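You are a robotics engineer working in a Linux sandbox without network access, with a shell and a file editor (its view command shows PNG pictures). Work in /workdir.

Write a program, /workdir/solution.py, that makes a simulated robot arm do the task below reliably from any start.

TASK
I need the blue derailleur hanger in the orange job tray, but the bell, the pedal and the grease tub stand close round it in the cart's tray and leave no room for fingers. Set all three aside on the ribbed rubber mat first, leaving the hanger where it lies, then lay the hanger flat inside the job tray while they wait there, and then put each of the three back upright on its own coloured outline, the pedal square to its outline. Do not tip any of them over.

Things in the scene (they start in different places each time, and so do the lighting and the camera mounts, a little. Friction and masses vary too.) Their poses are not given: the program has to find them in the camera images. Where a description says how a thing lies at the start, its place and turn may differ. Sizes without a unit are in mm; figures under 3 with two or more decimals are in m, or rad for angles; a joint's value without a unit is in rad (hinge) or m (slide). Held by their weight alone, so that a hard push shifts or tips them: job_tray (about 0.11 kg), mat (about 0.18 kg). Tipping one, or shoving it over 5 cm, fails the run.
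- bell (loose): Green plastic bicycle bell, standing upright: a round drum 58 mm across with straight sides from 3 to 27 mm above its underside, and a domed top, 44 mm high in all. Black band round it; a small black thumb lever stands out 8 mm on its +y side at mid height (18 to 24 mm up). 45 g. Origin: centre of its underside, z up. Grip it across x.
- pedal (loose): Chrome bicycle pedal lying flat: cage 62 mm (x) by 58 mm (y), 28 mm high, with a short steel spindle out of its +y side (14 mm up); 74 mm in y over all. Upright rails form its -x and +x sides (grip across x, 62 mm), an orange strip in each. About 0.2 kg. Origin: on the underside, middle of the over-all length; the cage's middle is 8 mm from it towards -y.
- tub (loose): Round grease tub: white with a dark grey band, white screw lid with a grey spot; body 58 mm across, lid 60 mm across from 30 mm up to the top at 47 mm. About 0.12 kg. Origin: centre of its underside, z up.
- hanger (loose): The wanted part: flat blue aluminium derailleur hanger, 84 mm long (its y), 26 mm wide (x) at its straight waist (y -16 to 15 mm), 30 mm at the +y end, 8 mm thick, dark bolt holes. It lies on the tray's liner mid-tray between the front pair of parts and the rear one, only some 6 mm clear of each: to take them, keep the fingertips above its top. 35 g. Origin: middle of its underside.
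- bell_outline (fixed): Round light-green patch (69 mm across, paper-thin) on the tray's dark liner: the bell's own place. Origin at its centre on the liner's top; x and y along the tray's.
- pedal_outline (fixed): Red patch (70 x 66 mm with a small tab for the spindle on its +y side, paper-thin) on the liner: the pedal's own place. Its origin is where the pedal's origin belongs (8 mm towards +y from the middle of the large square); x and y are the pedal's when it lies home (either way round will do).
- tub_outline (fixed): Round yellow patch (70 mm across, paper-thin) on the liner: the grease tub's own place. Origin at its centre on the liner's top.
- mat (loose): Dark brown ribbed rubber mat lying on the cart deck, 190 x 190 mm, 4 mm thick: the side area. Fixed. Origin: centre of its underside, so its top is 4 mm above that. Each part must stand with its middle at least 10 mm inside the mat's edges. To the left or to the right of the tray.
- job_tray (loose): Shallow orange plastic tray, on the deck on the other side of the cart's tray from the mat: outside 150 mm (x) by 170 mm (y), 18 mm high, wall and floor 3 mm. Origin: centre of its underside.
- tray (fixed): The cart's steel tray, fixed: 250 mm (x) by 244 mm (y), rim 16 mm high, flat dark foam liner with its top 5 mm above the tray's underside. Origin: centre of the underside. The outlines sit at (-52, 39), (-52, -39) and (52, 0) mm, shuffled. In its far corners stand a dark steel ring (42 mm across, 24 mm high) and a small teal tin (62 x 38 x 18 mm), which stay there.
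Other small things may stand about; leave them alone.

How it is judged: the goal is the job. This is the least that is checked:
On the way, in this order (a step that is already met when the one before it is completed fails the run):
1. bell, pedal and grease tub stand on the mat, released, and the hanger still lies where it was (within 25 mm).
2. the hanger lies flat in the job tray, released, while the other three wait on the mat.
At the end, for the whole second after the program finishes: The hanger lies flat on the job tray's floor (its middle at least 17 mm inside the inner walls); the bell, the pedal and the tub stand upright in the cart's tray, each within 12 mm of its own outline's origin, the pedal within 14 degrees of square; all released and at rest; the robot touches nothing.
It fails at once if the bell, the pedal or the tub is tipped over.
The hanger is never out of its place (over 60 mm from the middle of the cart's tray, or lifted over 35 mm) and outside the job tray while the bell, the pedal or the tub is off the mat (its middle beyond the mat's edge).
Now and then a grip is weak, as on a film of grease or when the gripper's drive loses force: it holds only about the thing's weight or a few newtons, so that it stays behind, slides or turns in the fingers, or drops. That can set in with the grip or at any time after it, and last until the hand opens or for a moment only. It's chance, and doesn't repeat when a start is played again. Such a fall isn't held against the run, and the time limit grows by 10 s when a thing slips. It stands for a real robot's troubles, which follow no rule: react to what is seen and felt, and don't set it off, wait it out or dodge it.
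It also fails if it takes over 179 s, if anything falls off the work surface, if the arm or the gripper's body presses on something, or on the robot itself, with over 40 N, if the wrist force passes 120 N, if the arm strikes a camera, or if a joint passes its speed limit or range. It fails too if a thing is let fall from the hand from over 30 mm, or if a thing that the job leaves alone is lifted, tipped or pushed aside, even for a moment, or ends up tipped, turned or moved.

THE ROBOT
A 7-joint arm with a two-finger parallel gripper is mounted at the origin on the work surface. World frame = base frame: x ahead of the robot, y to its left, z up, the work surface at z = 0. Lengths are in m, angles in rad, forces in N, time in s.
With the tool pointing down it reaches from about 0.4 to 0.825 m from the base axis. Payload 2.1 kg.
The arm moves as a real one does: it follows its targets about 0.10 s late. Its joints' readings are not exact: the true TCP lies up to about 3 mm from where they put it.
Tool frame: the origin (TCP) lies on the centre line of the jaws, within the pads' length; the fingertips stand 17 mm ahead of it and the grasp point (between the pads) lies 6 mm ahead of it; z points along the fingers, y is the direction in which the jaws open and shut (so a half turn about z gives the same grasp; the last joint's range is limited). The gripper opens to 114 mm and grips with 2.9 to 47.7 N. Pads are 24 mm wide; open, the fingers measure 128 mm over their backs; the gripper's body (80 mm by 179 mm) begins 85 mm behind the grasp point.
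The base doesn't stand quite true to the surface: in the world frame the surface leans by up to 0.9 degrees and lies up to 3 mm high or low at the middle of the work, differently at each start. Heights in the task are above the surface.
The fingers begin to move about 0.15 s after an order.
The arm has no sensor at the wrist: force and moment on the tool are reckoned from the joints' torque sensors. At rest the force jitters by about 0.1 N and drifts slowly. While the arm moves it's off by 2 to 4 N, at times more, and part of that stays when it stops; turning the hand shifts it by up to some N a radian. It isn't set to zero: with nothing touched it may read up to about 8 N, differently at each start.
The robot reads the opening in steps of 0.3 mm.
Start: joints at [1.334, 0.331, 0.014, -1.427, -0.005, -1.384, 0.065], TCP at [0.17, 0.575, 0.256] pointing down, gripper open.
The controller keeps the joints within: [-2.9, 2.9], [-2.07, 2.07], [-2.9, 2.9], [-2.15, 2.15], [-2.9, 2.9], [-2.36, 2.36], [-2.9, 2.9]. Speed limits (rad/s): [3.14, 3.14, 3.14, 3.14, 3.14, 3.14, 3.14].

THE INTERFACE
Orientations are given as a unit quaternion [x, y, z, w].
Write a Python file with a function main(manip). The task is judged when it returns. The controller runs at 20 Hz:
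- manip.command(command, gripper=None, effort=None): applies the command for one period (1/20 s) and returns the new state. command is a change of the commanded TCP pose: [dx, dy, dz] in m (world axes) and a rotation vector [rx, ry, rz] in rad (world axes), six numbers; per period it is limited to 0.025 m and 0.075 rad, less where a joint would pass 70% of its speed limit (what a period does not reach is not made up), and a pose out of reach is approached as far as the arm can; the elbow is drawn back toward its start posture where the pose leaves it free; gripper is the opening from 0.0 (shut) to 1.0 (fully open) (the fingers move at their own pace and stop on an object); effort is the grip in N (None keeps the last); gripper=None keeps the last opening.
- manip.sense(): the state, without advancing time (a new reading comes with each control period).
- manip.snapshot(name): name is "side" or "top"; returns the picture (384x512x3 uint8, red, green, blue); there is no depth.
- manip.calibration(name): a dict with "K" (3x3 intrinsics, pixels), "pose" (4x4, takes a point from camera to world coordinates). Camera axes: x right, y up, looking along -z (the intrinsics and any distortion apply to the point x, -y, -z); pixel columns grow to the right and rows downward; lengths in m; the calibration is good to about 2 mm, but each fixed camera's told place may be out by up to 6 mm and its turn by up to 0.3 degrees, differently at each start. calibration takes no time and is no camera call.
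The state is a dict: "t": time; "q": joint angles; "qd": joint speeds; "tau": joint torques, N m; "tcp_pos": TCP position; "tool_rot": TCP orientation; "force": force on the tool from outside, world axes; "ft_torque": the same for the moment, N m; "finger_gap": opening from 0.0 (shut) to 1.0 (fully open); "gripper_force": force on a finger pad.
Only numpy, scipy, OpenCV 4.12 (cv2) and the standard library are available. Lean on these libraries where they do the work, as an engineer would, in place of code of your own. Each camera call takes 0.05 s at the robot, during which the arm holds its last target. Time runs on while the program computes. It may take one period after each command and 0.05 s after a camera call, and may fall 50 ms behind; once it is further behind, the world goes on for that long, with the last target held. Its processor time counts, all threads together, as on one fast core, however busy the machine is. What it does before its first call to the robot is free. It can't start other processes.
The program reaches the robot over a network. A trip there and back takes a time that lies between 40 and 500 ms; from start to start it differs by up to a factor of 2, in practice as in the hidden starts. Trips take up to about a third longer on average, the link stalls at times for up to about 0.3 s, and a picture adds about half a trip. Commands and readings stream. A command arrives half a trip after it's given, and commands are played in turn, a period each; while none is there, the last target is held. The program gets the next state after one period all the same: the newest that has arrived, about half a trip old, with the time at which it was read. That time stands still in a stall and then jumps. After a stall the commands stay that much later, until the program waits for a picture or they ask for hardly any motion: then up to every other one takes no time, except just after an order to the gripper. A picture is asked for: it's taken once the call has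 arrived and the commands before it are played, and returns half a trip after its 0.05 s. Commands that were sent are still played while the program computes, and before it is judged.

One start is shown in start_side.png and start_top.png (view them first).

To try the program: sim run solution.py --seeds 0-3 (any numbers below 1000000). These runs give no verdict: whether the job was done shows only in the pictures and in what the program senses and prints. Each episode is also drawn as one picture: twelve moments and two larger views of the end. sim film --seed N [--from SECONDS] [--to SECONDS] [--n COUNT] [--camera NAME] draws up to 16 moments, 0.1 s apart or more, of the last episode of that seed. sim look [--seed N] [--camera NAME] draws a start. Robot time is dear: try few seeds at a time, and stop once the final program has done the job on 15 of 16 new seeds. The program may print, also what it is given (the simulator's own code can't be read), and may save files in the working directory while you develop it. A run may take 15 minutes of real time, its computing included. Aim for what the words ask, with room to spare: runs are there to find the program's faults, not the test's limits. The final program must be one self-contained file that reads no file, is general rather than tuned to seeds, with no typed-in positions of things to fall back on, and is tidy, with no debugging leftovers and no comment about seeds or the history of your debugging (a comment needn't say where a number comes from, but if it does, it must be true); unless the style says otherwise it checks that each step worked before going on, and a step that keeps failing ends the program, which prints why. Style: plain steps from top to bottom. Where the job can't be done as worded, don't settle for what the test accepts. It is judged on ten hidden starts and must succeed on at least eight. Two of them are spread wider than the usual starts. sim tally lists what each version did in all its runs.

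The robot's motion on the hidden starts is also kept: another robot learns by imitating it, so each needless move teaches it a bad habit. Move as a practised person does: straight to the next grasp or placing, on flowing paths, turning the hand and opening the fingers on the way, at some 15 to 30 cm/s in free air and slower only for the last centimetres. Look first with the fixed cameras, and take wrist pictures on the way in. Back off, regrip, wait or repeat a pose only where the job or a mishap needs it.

View /workdir/start_side.png

View /workdir/start_top.png

```bash
cd /workdir; ls -la; sim --help; sim run --help; sim look --help; sim film --help; nproc; python3 -c "import cv2,scipy,numpy;print(cv2.__version__,scipy.__version__,numpy.__version__)"
```

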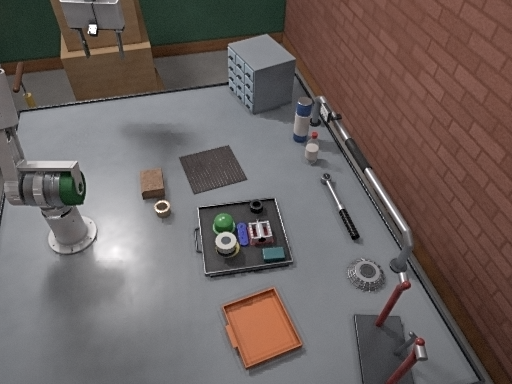

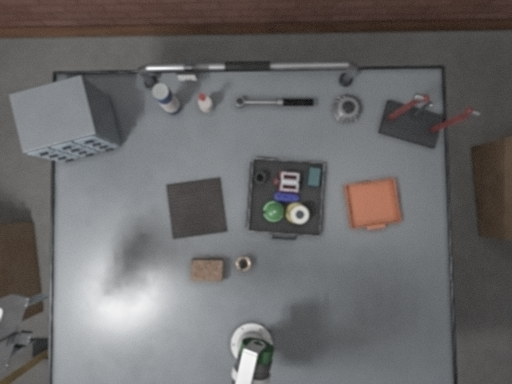

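```text
total 524
drwxr-xr-x  3 agent agent   4096 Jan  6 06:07 .
drwxr-xr-x 23 root  root    4096 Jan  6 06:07 ..
drwxr-xr-x  2 agent agent   4096 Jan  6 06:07 pics
-rw-r--r--  1 agent agent 277529 Jan  1  1970 start_side.png
-rw-r--r--  1 agent agent 244076 Jan  1  1970 start_top.png
usage: sim [-h] {run,look,film,tally} ...

positional arguments:
  {run,look,film,tally}

options:
  -h, --help            show this help message and exit
usage: sim run [-h] [--seeds SEEDS] [--film] program

positional arguments:
  program

options:
  -h, --help     show this help message and exit
  --seeds SEEDS
  --film
usage: sim look [-h] [--seed SEED] [--camera CAMERA]

options:
  -h, --help       show this help message and exit
  --seed SEED
  --camera CAMERA
usage: sim film [-h] [--seed SEED] [--from START] [--to STOP] [--n N]
                [--camera CAMERA]

options:
  -h, --help       show this help message and exit
  --seed SEED
  --from START
  --to STOP
  --n N
  --camera CAMERA
4
4.12.0 1.16.1 2.3.5
```

```bash
cd /workdir; mkdir -p data; cat > grab.py <<'E'
import numpy as np, cv2, pickle, os, time
def main(manip):
    s=manip.sense()
    d={'s':s}
    for n in ('top','side'):
        d[n+'_cal']=manip.calibration(n)
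        d[n]=[manip.snapshot(n) for _ in range(3)]
    print(s); print(d['top_cal'],d['side_cal']); print(manip.sense()['t'])
    k=len([f for f in os.listdir('data') if f.startswith('g')])
    pickle.dump(d,open('data/g%d_%d.pkl'%(k,int(abs(d['top_cal']['pose'][0][3])*1e6)),'wb'))
E
sim run grab.py --seeds 0-1; ls data pics; sim look --seed 2; sim tally
```

```text
seed 0: ran (1.97 s)
  peaks (forces smoothed over 0.04 s; joint_speed as a share of its limit): {'wrist_N': 0.03, 'joint_speed': 0.0}
  printed:
    {'t': 0.0, 'q': array([ 1.33405815e+00,  3.30605570e-01,  1.73666150e-02, -1.43155621e+00,
           -5.89717110e-05, -1.38026491e+00,  6.61551500e-02]), 'qd': array([-0.00107379, -0.00081529, -0.00080169,  0.00015695,  0.00125066,
            0.00073835,  0.00028908]), 'tau': array([  0.98561431, -25.9786456 ,  -0.13721868,  10.50935642,
             0.08187163,  -0.64904989,  -0.05520358]), 'tcp_pos': array([0.16704308, 0.57571102, 0.25334261]), 'tool_rot': array([ 0.80079396,  0.5989333 , -0.00211395, -0.0018624 ]), 'force': array([ 1.99649772,  1.73396218, -2.77021502]), 'ft_torque': array([ 0.22216948, -0.45697217, -0.12653593]), 'gripper_force': 0.0, 'finger_gap': 1.0000176149374669}
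    {'K': array([[343.9284931 ,   0.        , 254.03694469],
           [  0.        , 343.9284931 , 190.38966271],
           [  0.        ,   0.        ,   1.        ]]), 'pose': array([[ 0.01110342,  0.9971706 , -0.07434716,  0.44736656],
           [-0.99989624,  0.01038984, -0.00997785, -0.02082089],
           [-0.00917716,  0.07445024,  0.9971825 ,  1.1927318 ],
           [ 0.        ,  0.        ,  0.        ,  1.        ]])} {'K': array([[402.20078744,   0.        , 252.40609737],
           [  0.        , 402.20078744, 202.34023771],
           [  0.        ,   0.        ,   1.        ]]), 'pose': array([[ 0.96136594,  0.21532805, -0.17149156,  0.31522787],
           [-0.27494041,  0.72046203, -0.63666493, -0.81971405],
           [-0.01353866,  0.65921794,  0.75183004,  0.99345776],
           [ 0.        ,  0.        ,  0.        ,  1.        ]])}
    0.65
seed 1: ran (2.12 s)
  peaks (forces smoothed over 0.04 s; joint_speed as a share of its limit): {'wrist_N': 0.22, 'joint_speed': 0.01}
  printed:
    {'t': 0.0, 'q': array([ 1.33567718,  0.33474733,  0.01749634, -1.42731791, -0.0045982 ,
           -1.38033368,  0.06727855]), 'qd': array([ 0.00542209, -0.00111489,  0.00646347,  0.00027449, -0.0034379 ,
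           -0.00050357,  0.00028597]), 'tau': array([  0.19080656, -18.96478726,  -0.41968224,  13.79955282,
            -0.56615801,   0.59685055,  -0.05788599]), 'tcp_pos': array([0.16787673, 0.57755404, 0.25288794]), 'tool_rot': array([ 8.00360798e-01,  5.99518198e-01, -6.88590445e-04, -2.21267796e-04]), 'force': array([-0.32287525, -3.15266547, -0.75479889]), 'ft_torque': array([-0.13181312,  0.03745267, -0.12062469]), 'gripper_force': 0.0, 'finger_gap': 1.0000176149374669}
    {'K': array([[343.9284931 ,   0.        , 254.03694469],
           [  0.        , 343.9284931 , 190.38966271],
           [  0.        ,   0.        ,   1.        ]]), 'pose': array([[ 0.01463343,  0.99777278, -0.06507944,  0.46097362],
           [-0.99956057,  0.01627555,  0.02477435,  0.01077596],
           [ 0.02577837,  0.06468831,  0.9975725 ,  1.17286126],
           [ 0.        ,  0.        ,  0.        ,  1.        ]])} {'K': array([[402.20078744,   0.        , 252.40609737],
           [  0.        , 402.20078744, 202.34023771],
           [  0.        ,   0.        ,   1.        ]]), 'pose': array([[ 0.97251897,  0.18643566, -0.1394582 ,  0.34380294],
           [-0.23215395,  0.731115  , -0.64154143, -0.81313986],
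           [-0.01764622,  0.65628699,  0.75430498,  0.99627918],
           [ 0.        ,  0.        ,  0.        ,  1.        ]])}
    0.7917
2 run
data:
g0_447366.pkl
g1_460973.pkl

pics:
picture: /workdir/pics/look_1.png
version 1, grab.py: 2 runs, on seeds 0-1; peak wrist force 0 N, highest fall 0 mm, largest shift of a thing to be left alone 0 mm
The program as it stands hasn't run.
```

```bash
cd /workdir; cat > v.py <<'E'
import pickle,glob,cv2,numpy as np
def proj(cal,P):
    P=np.atleast_2d(P);T=np.linalg.inv(cal['pose']);c=P@T[:3,:3].T+T[:3,3];c=c*[1,-1,-1];u=c@cal['K'].T;return u[:,:2]/u[:,2:]
for f in sorted(glob.glob('data/g*.pkl')):
    d=pickle.load(open(f,'rb'));print(d['top_cal'].keys())
    out=[]
    for n in('top','side'):
        u=proj(d[n+'_cal'],[.57,0,0])[0].astype(int)
        im=d[n][0]
        print(np.std(im.astype(float)-d[n][1]))
        c=im[max(u[1]-70,0):u[1]+70,u[0]-70:u[0]+70]
        out.append(cv2.resize(c,(840,840),interpolation=cv2.INTER_CUBIC))
    cv2.imwrite(f[:-4]+'.png',np.hstack(out)[...,::-1])
E
python3 v.py; ls pics data
```

View /workdir/pics/look_1.png

View /workdir/data/g0_447366.png

View /workdir/data/g1_460973.png

```text
dict_keys(['K', 'pose'])
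2.932682354750255
2.309478466303037
dict_keys(['K', 'pose'])
2.9431603759428553
2.281390316205065
data:
g0_447366.pkl
g0_447366.png
g1_460973.pkl
g1_460973.png

pics:
look_1.png
```

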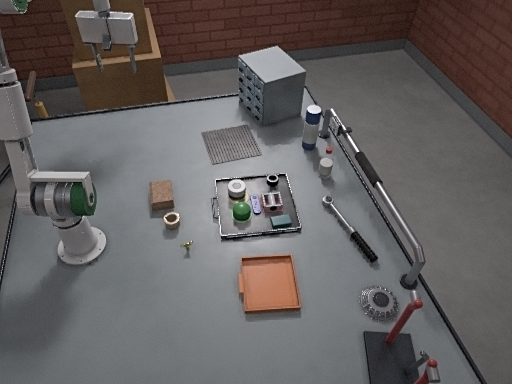

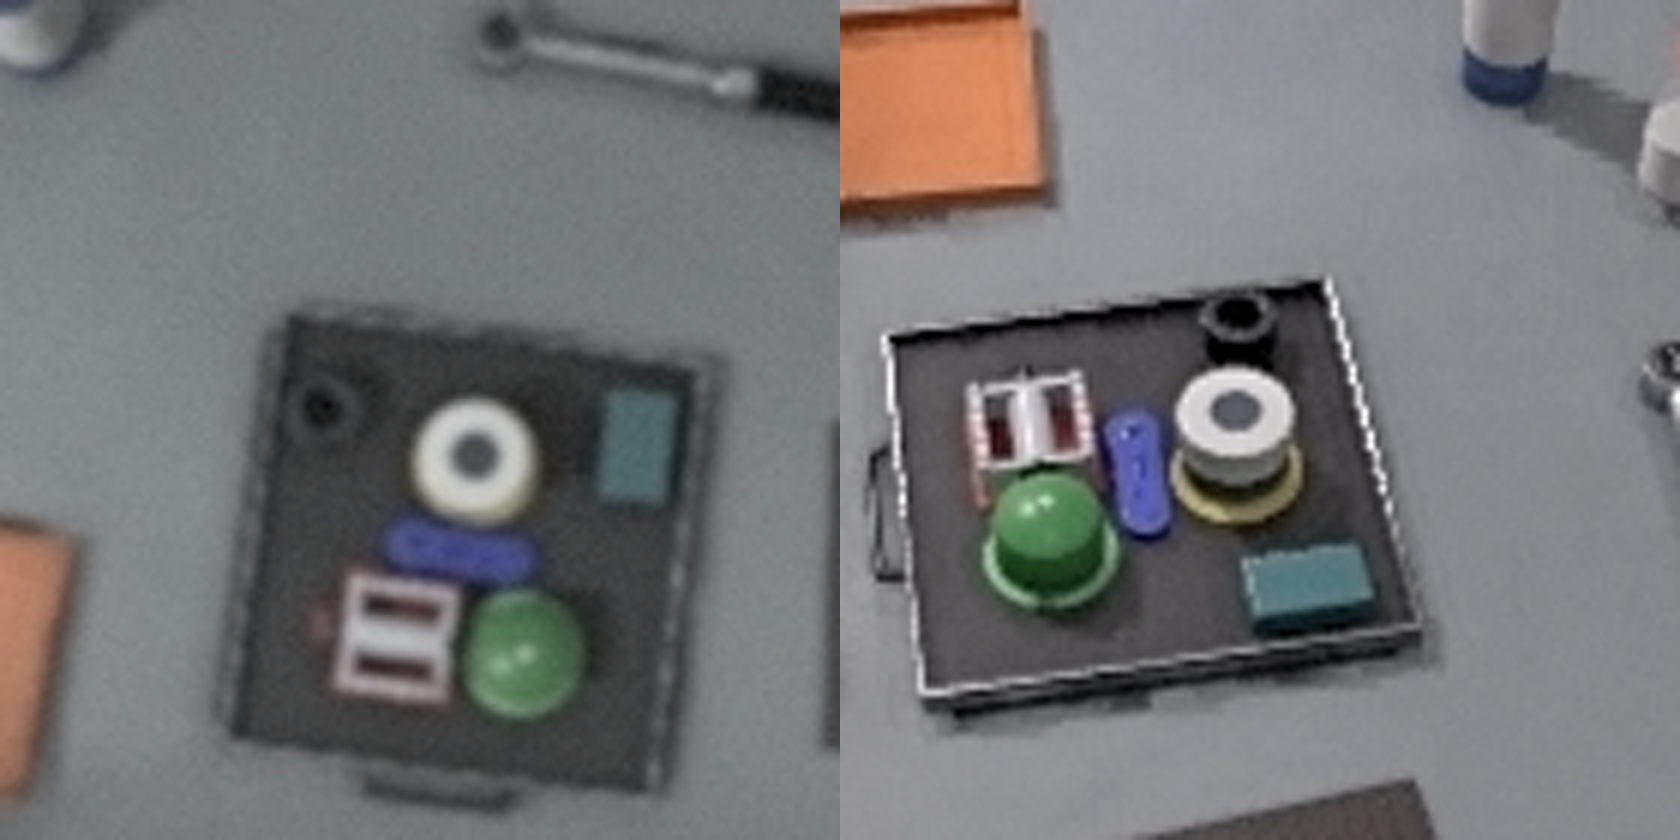

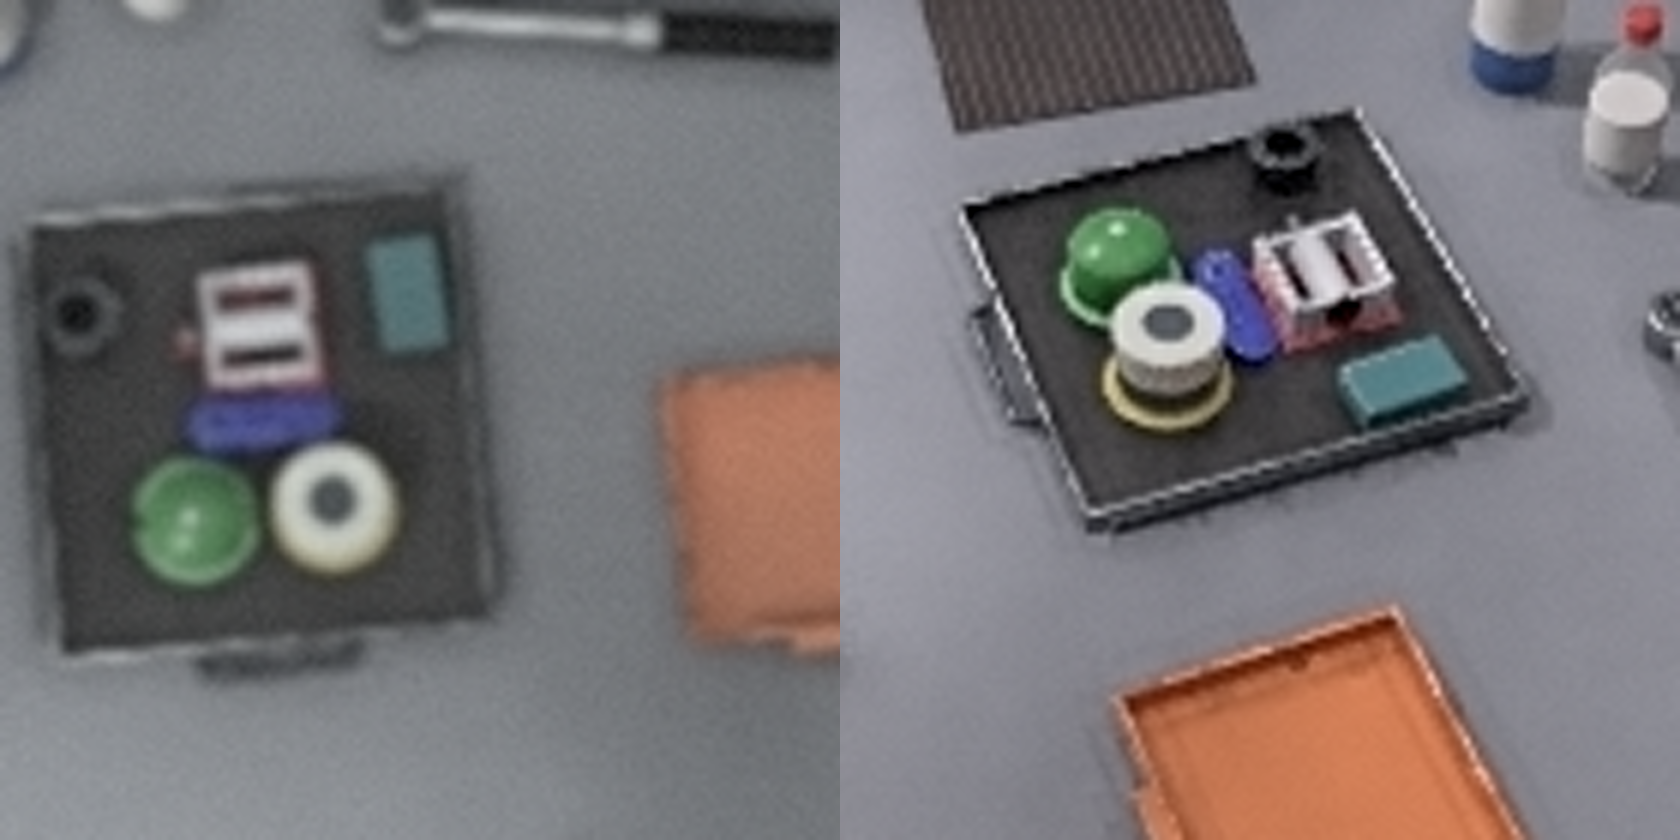

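```bash
cd /workdir; rm data/*; cat > grab.py <<'E'
import numpy as np, pickle
def main(manip):
    d={}
    for n in ('top','side'):
        d[n+'_cal']=manip.calibration(n)
        d[n]=manip.snapshot(n)
    k=int(abs(d['top_cal']['pose'][0][3])*1e6)
    print(k, manip.sense()['t'])
    pickle.dump(d,open('data/g%d.pkl'%k,'wb'))
E
sim run grab.py --seeds 0-23 > grab.log; grep -A1 printed grab.log | grep -v -e printed -e '--' | awk '{print NR-1,$1,$2}' | tee seeds.txt; while read s k t; do mv data/g$k.pkl data/s$(printf %02d $s).pkl; done < seeds.txt
cat > v.py <<'E'
import pickle,glob,cv2,numpy as np
D=[pickle.load(open(f,'rb')) for f in sorted(glob.glob('data/s*.pkl'))]
for n in('top','side'):
  for h in (0,1):
    ims=[d[n] for d in D[12*h:12*h+12]]
    cv2.imwrite(f'm_{n}{h}.png',np.vstack([np.hstack(ims[i:i+4]) for i in range(0,12,4)])[...,::-1])
E
python3 v.py
```

View /workdir/m_top0.png

View /workdir/m_top1.png

View /workdir/m_side0.png

```text
0 447366 0.2083
1 460973 0.25
2 441128 0.2
3 455207 0.2
4 473661 0.225
5 450590 0.2
6 454586 0.2
7 422977 0.2417
8 452686 0.2167
9 473138 0.2
10 454936 0.2
11 450745 0.2
12 443111 0.225
13 480967 0.2
14 467453 0.2167
15 472884 0.2
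16 435986 0.2167
17 446685 0.2
18 462414 0.2333
19 457877 0.25
20 434751 0.2
21 488892 0.2417
22 448666 0.2333
23 447107 0.2
```

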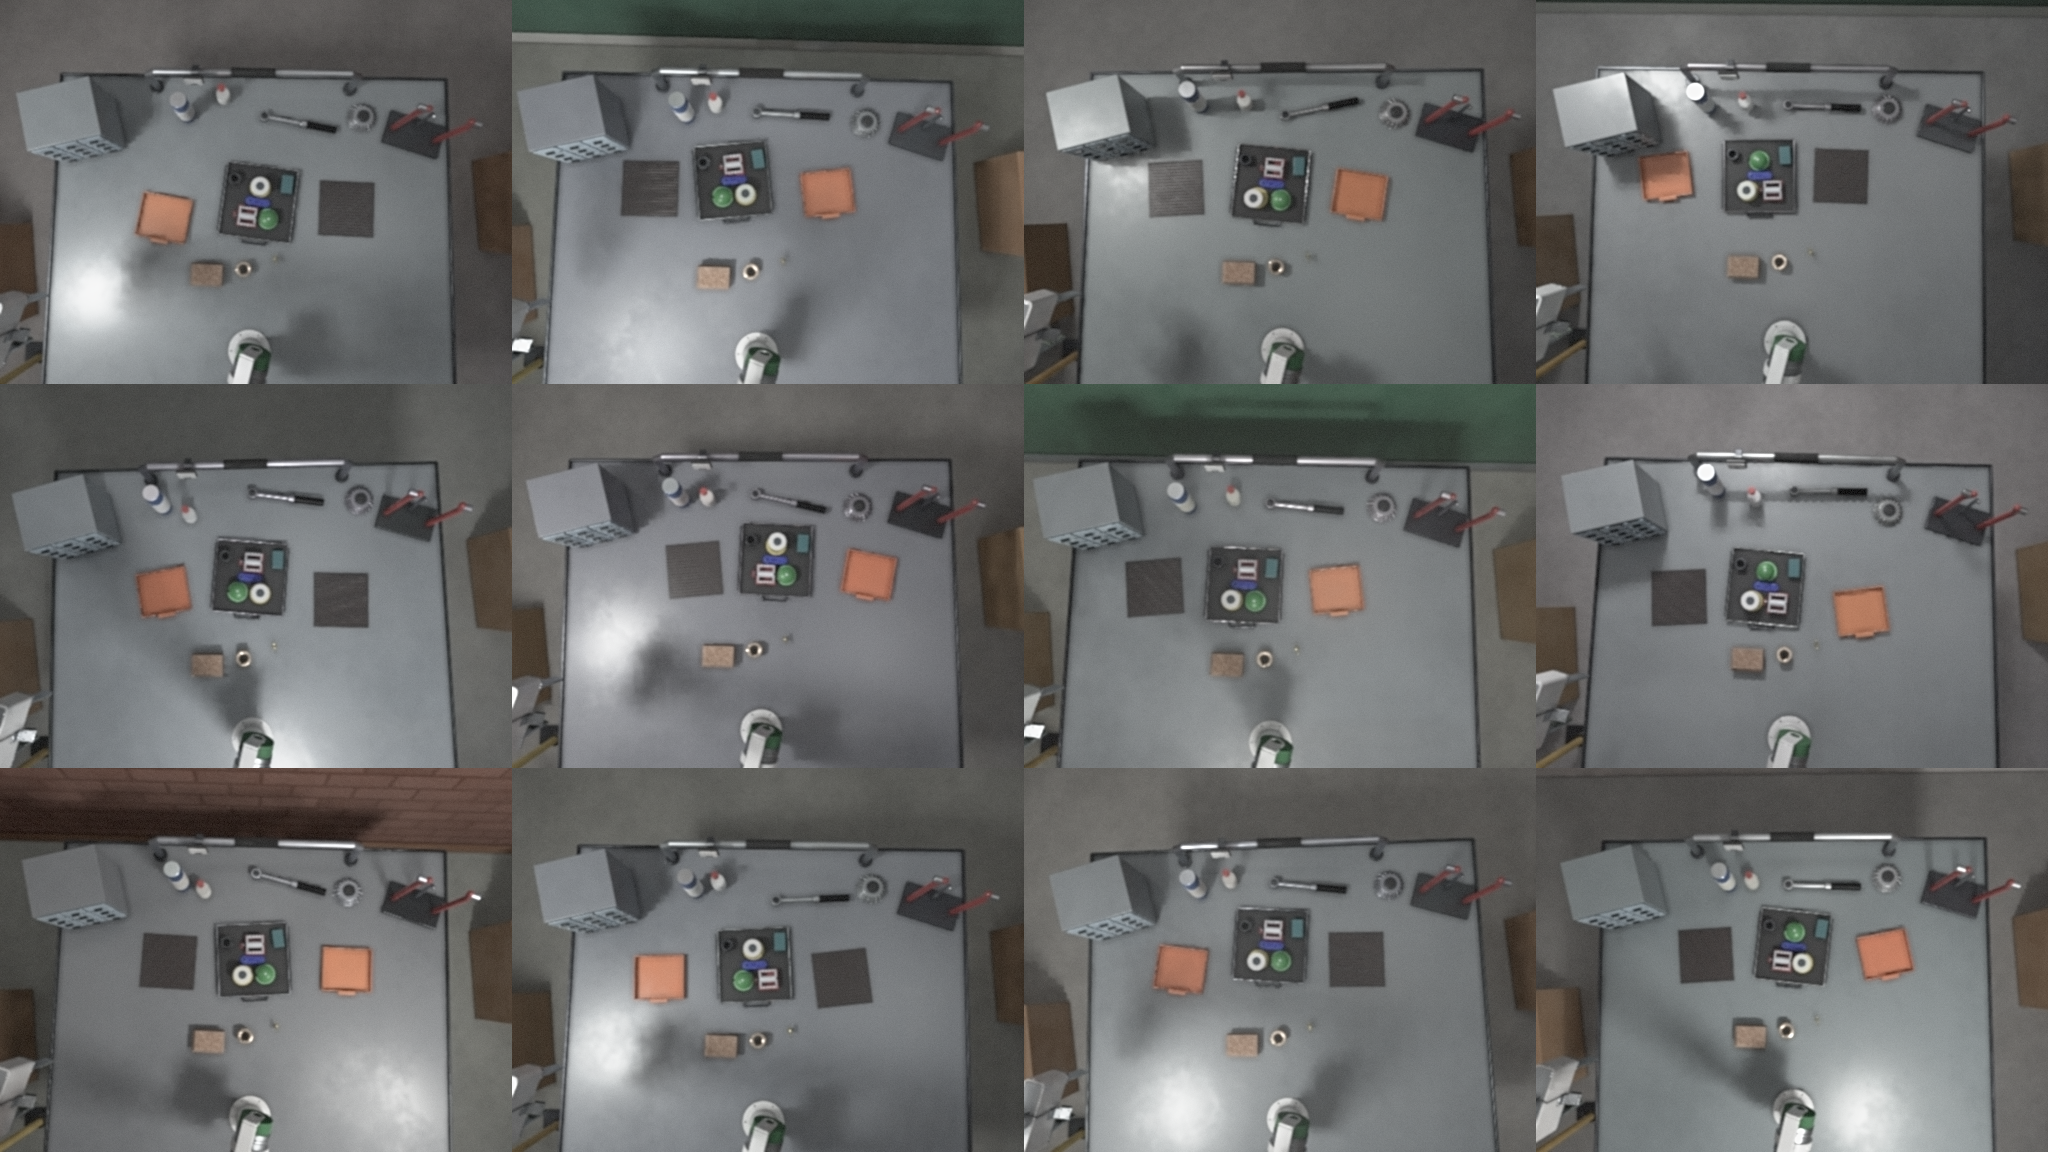

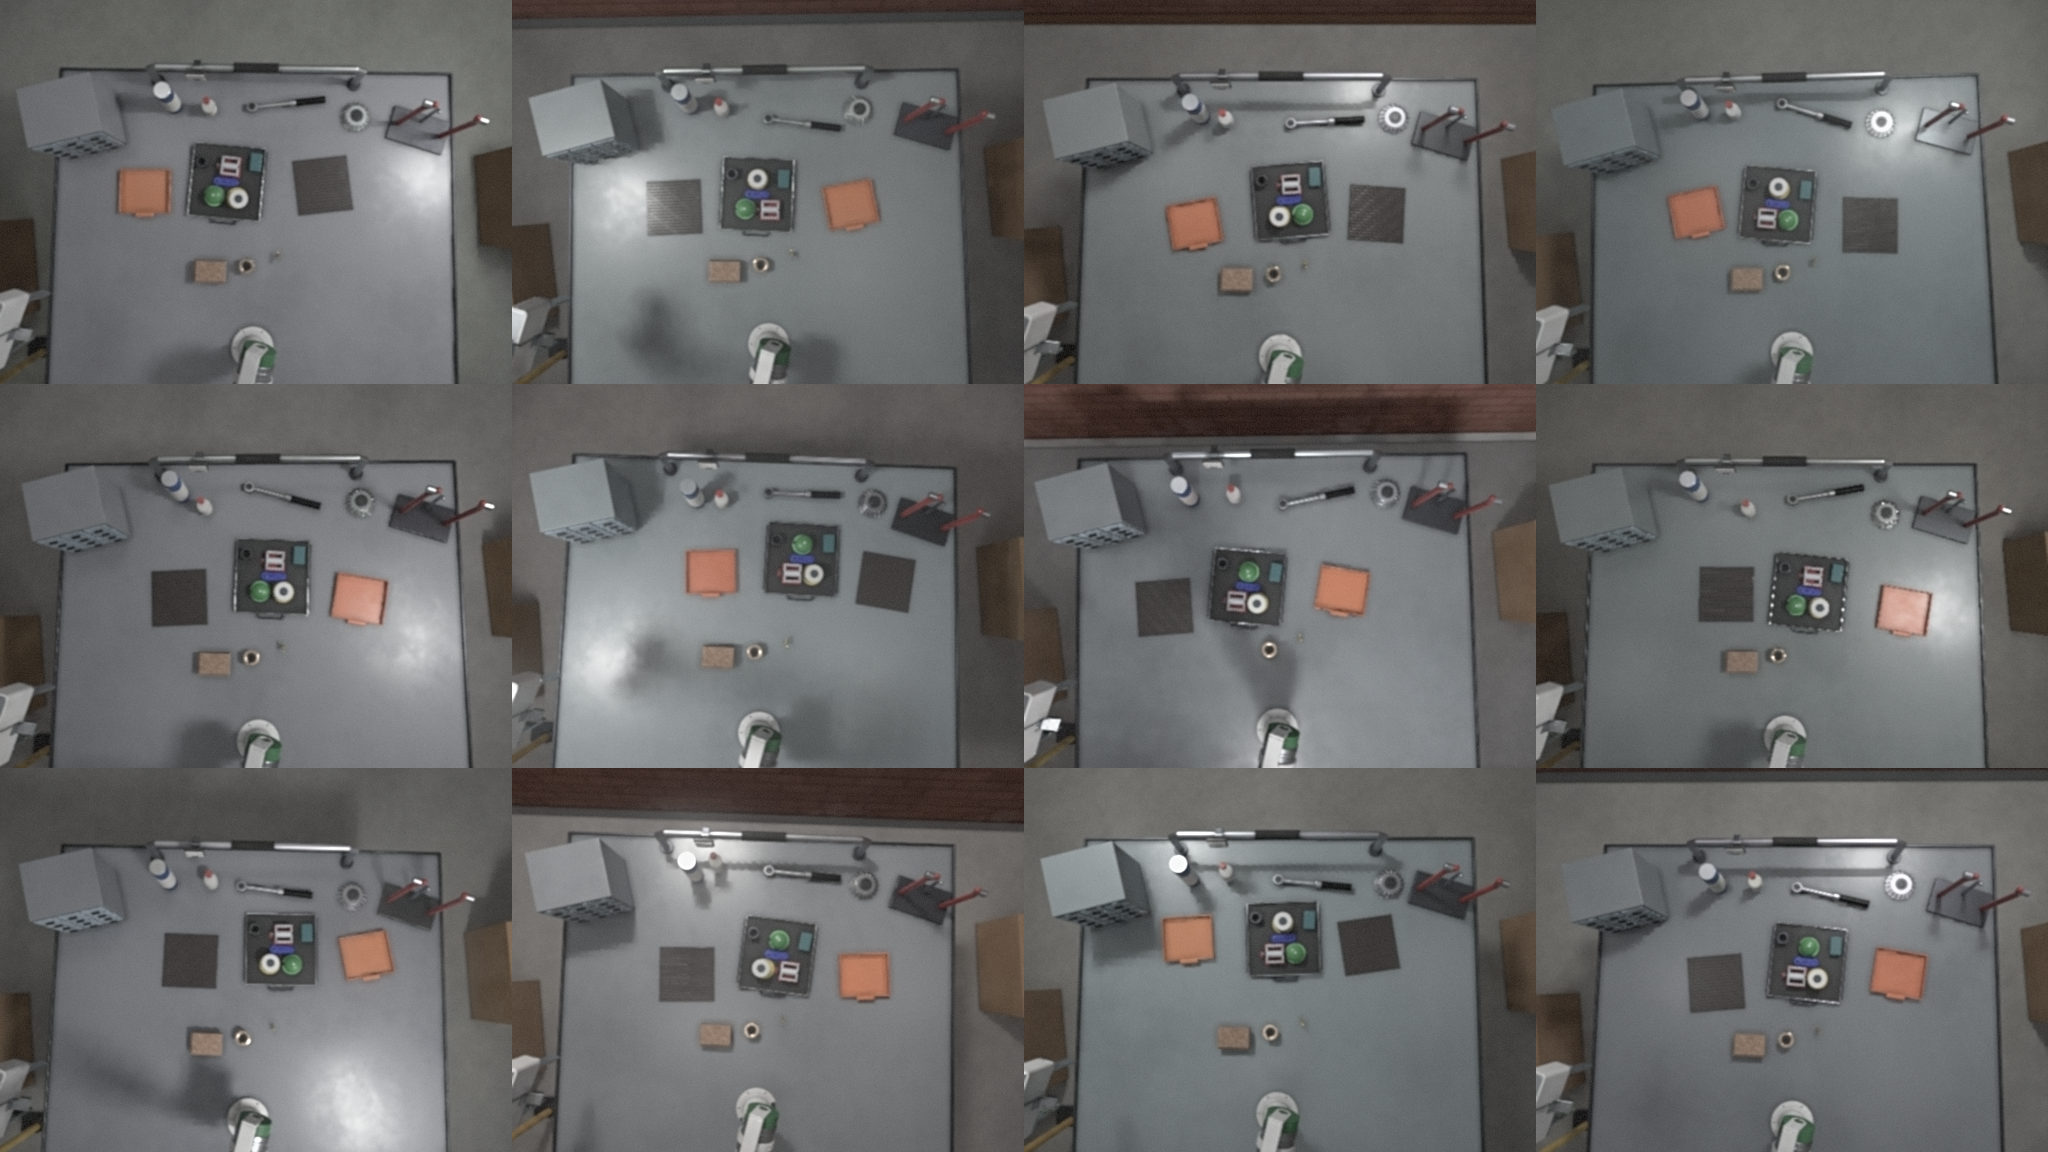

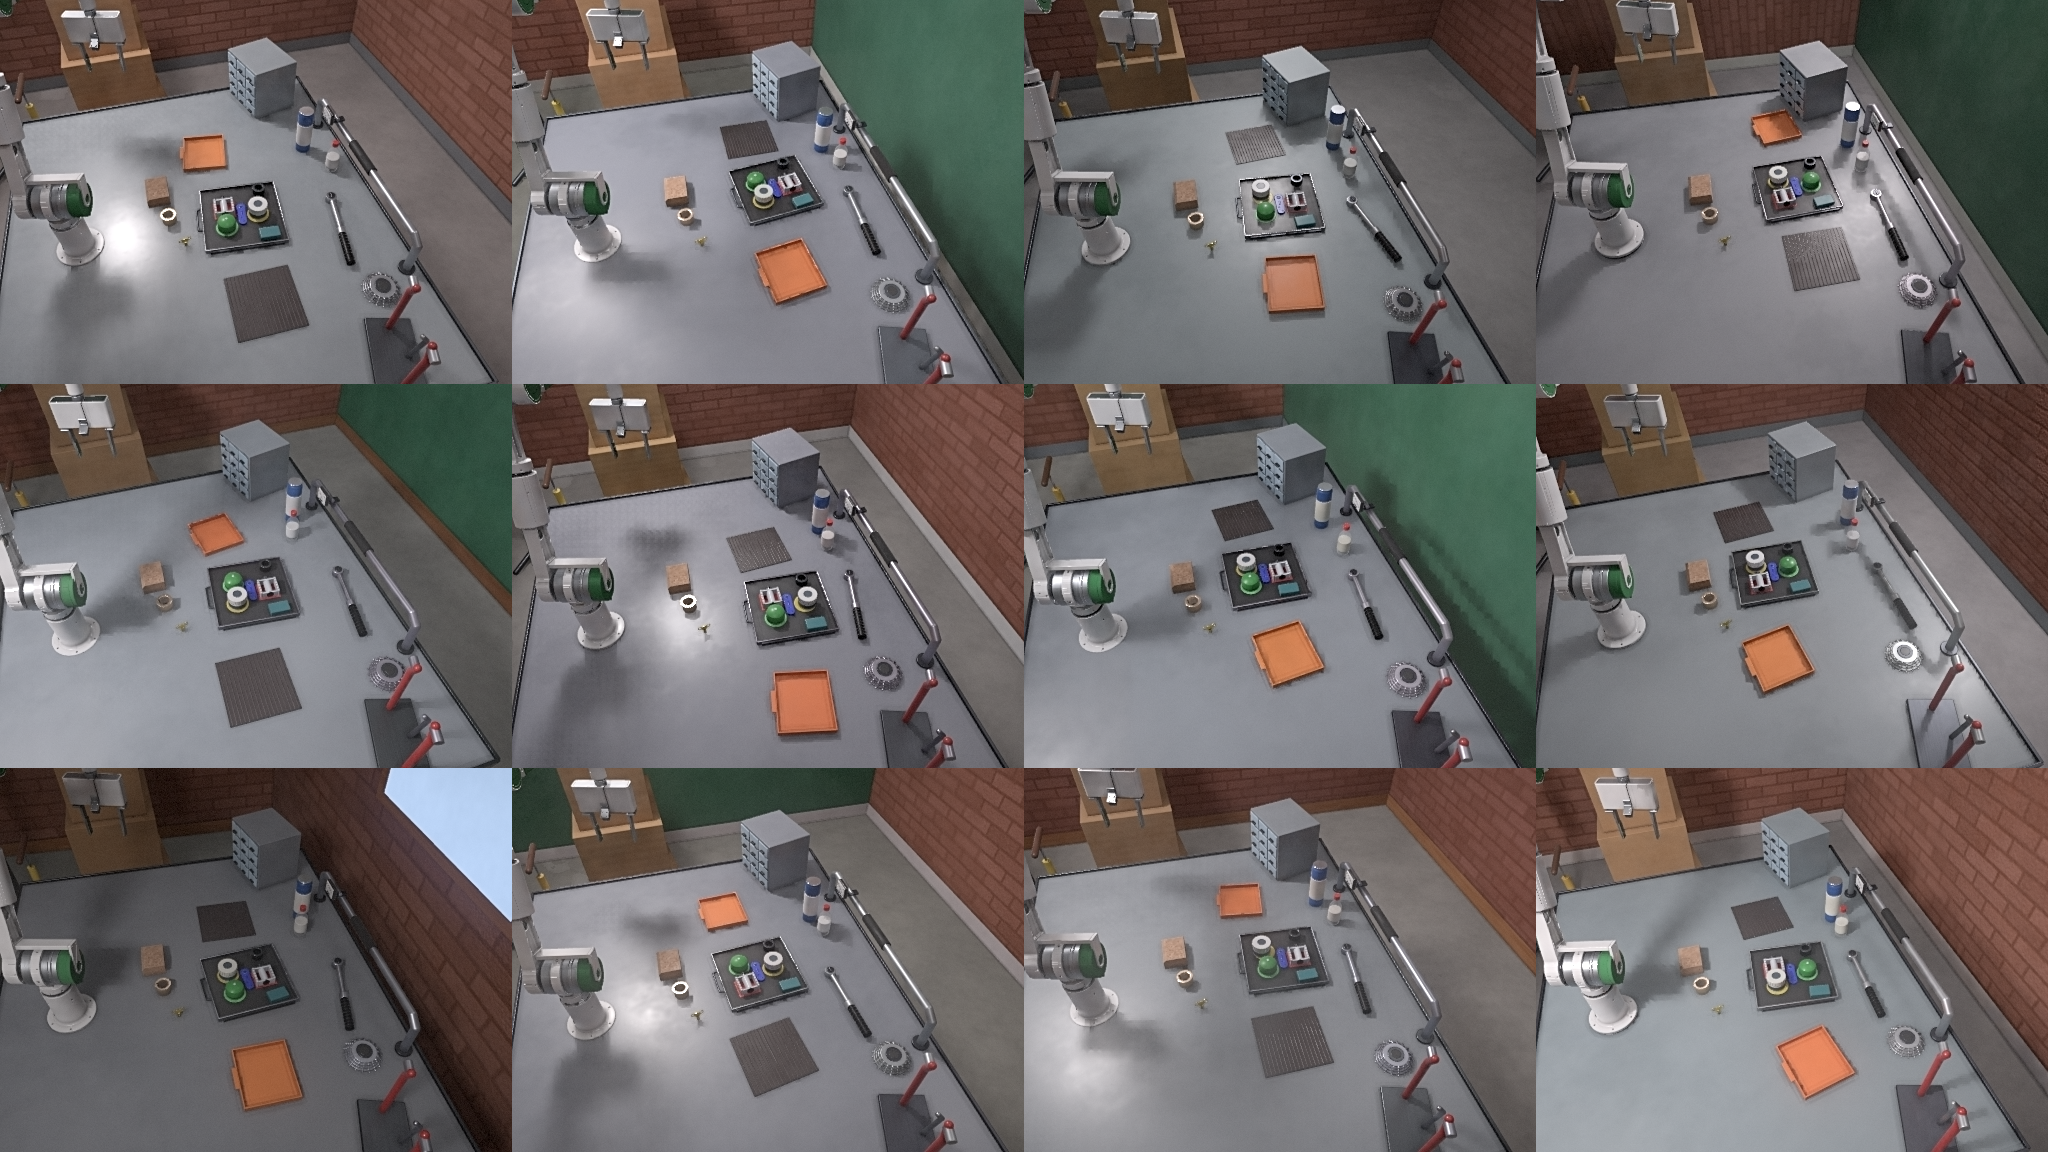

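```bash
cd /workdir; cat > v.py <<'E'
import pickle,glob,cv2,numpy as np
D=[pickle.load(open(f,'rb')) for f in sorted(glob.glob('data/s*.pkl'))]
def rect(d,n,c,half,z,res):
    cal=d[n+'_cal'];P=cal['K']@np.diag([1,-1,-1])@np.linalg.inv(cal['pose'])[:3]
    H=P@np.array([[res,0,c[0]-half],[0,-res,c[1]+half],[0,0,z],[0,0,1]]);s=int(2*half/res)
    return cv2.warpPerspective(d[n],H,(s,s),flags=cv2.INTER_CUBIC|cv2.WARP_INVERSE_MAP)
o={'top':[],'side':[]}
for d in D:
    r=rect(d,'top',(.6,0),.3,.013,.002).astype(float)
    b=cv2.GaussianBlur(r[...,2]-r[...,:2].max(2),(0,0),5);v,u=np.unravel_index(b.argmax(),b.shape)
    c=(.3+u*.002,.3-v*.002);print(np.round(c,3),end='')
    for n in o:o[n].append(rect(d,n,c,.11,.033,.00066))
for n in o: cv2.imwrite(f'm_{n}0.png',np.vstack([np.hstack(o[n][i:i+6]) for i in range(0,24,6)])[...,::-1])
E
python3 v.py
```

View /workdir/m_top0.png

View /workdir/m_side0.png

```text
[ 0.498 -0.012][0.57  0.098][0.55  0.038][0.566 0.084][0.542 0.006][ 0.576 -0.058][0.512 0.088][0.494 0.098][0.53 0.  ][0.528 0.048][0.582 0.04 ][0.552 0.008][0.552 0.098][0.514 0.034][ 0.518 -0.022][0.502 0.038][ 0.534 -0.058][ 0.584 -0.136][0.484 0.094][ 0.492 -0.08 ][ 0.578 -0.108][ 0.538 -0.048][ 0.584 -0.012][ 0.532 -0.05 ]
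```

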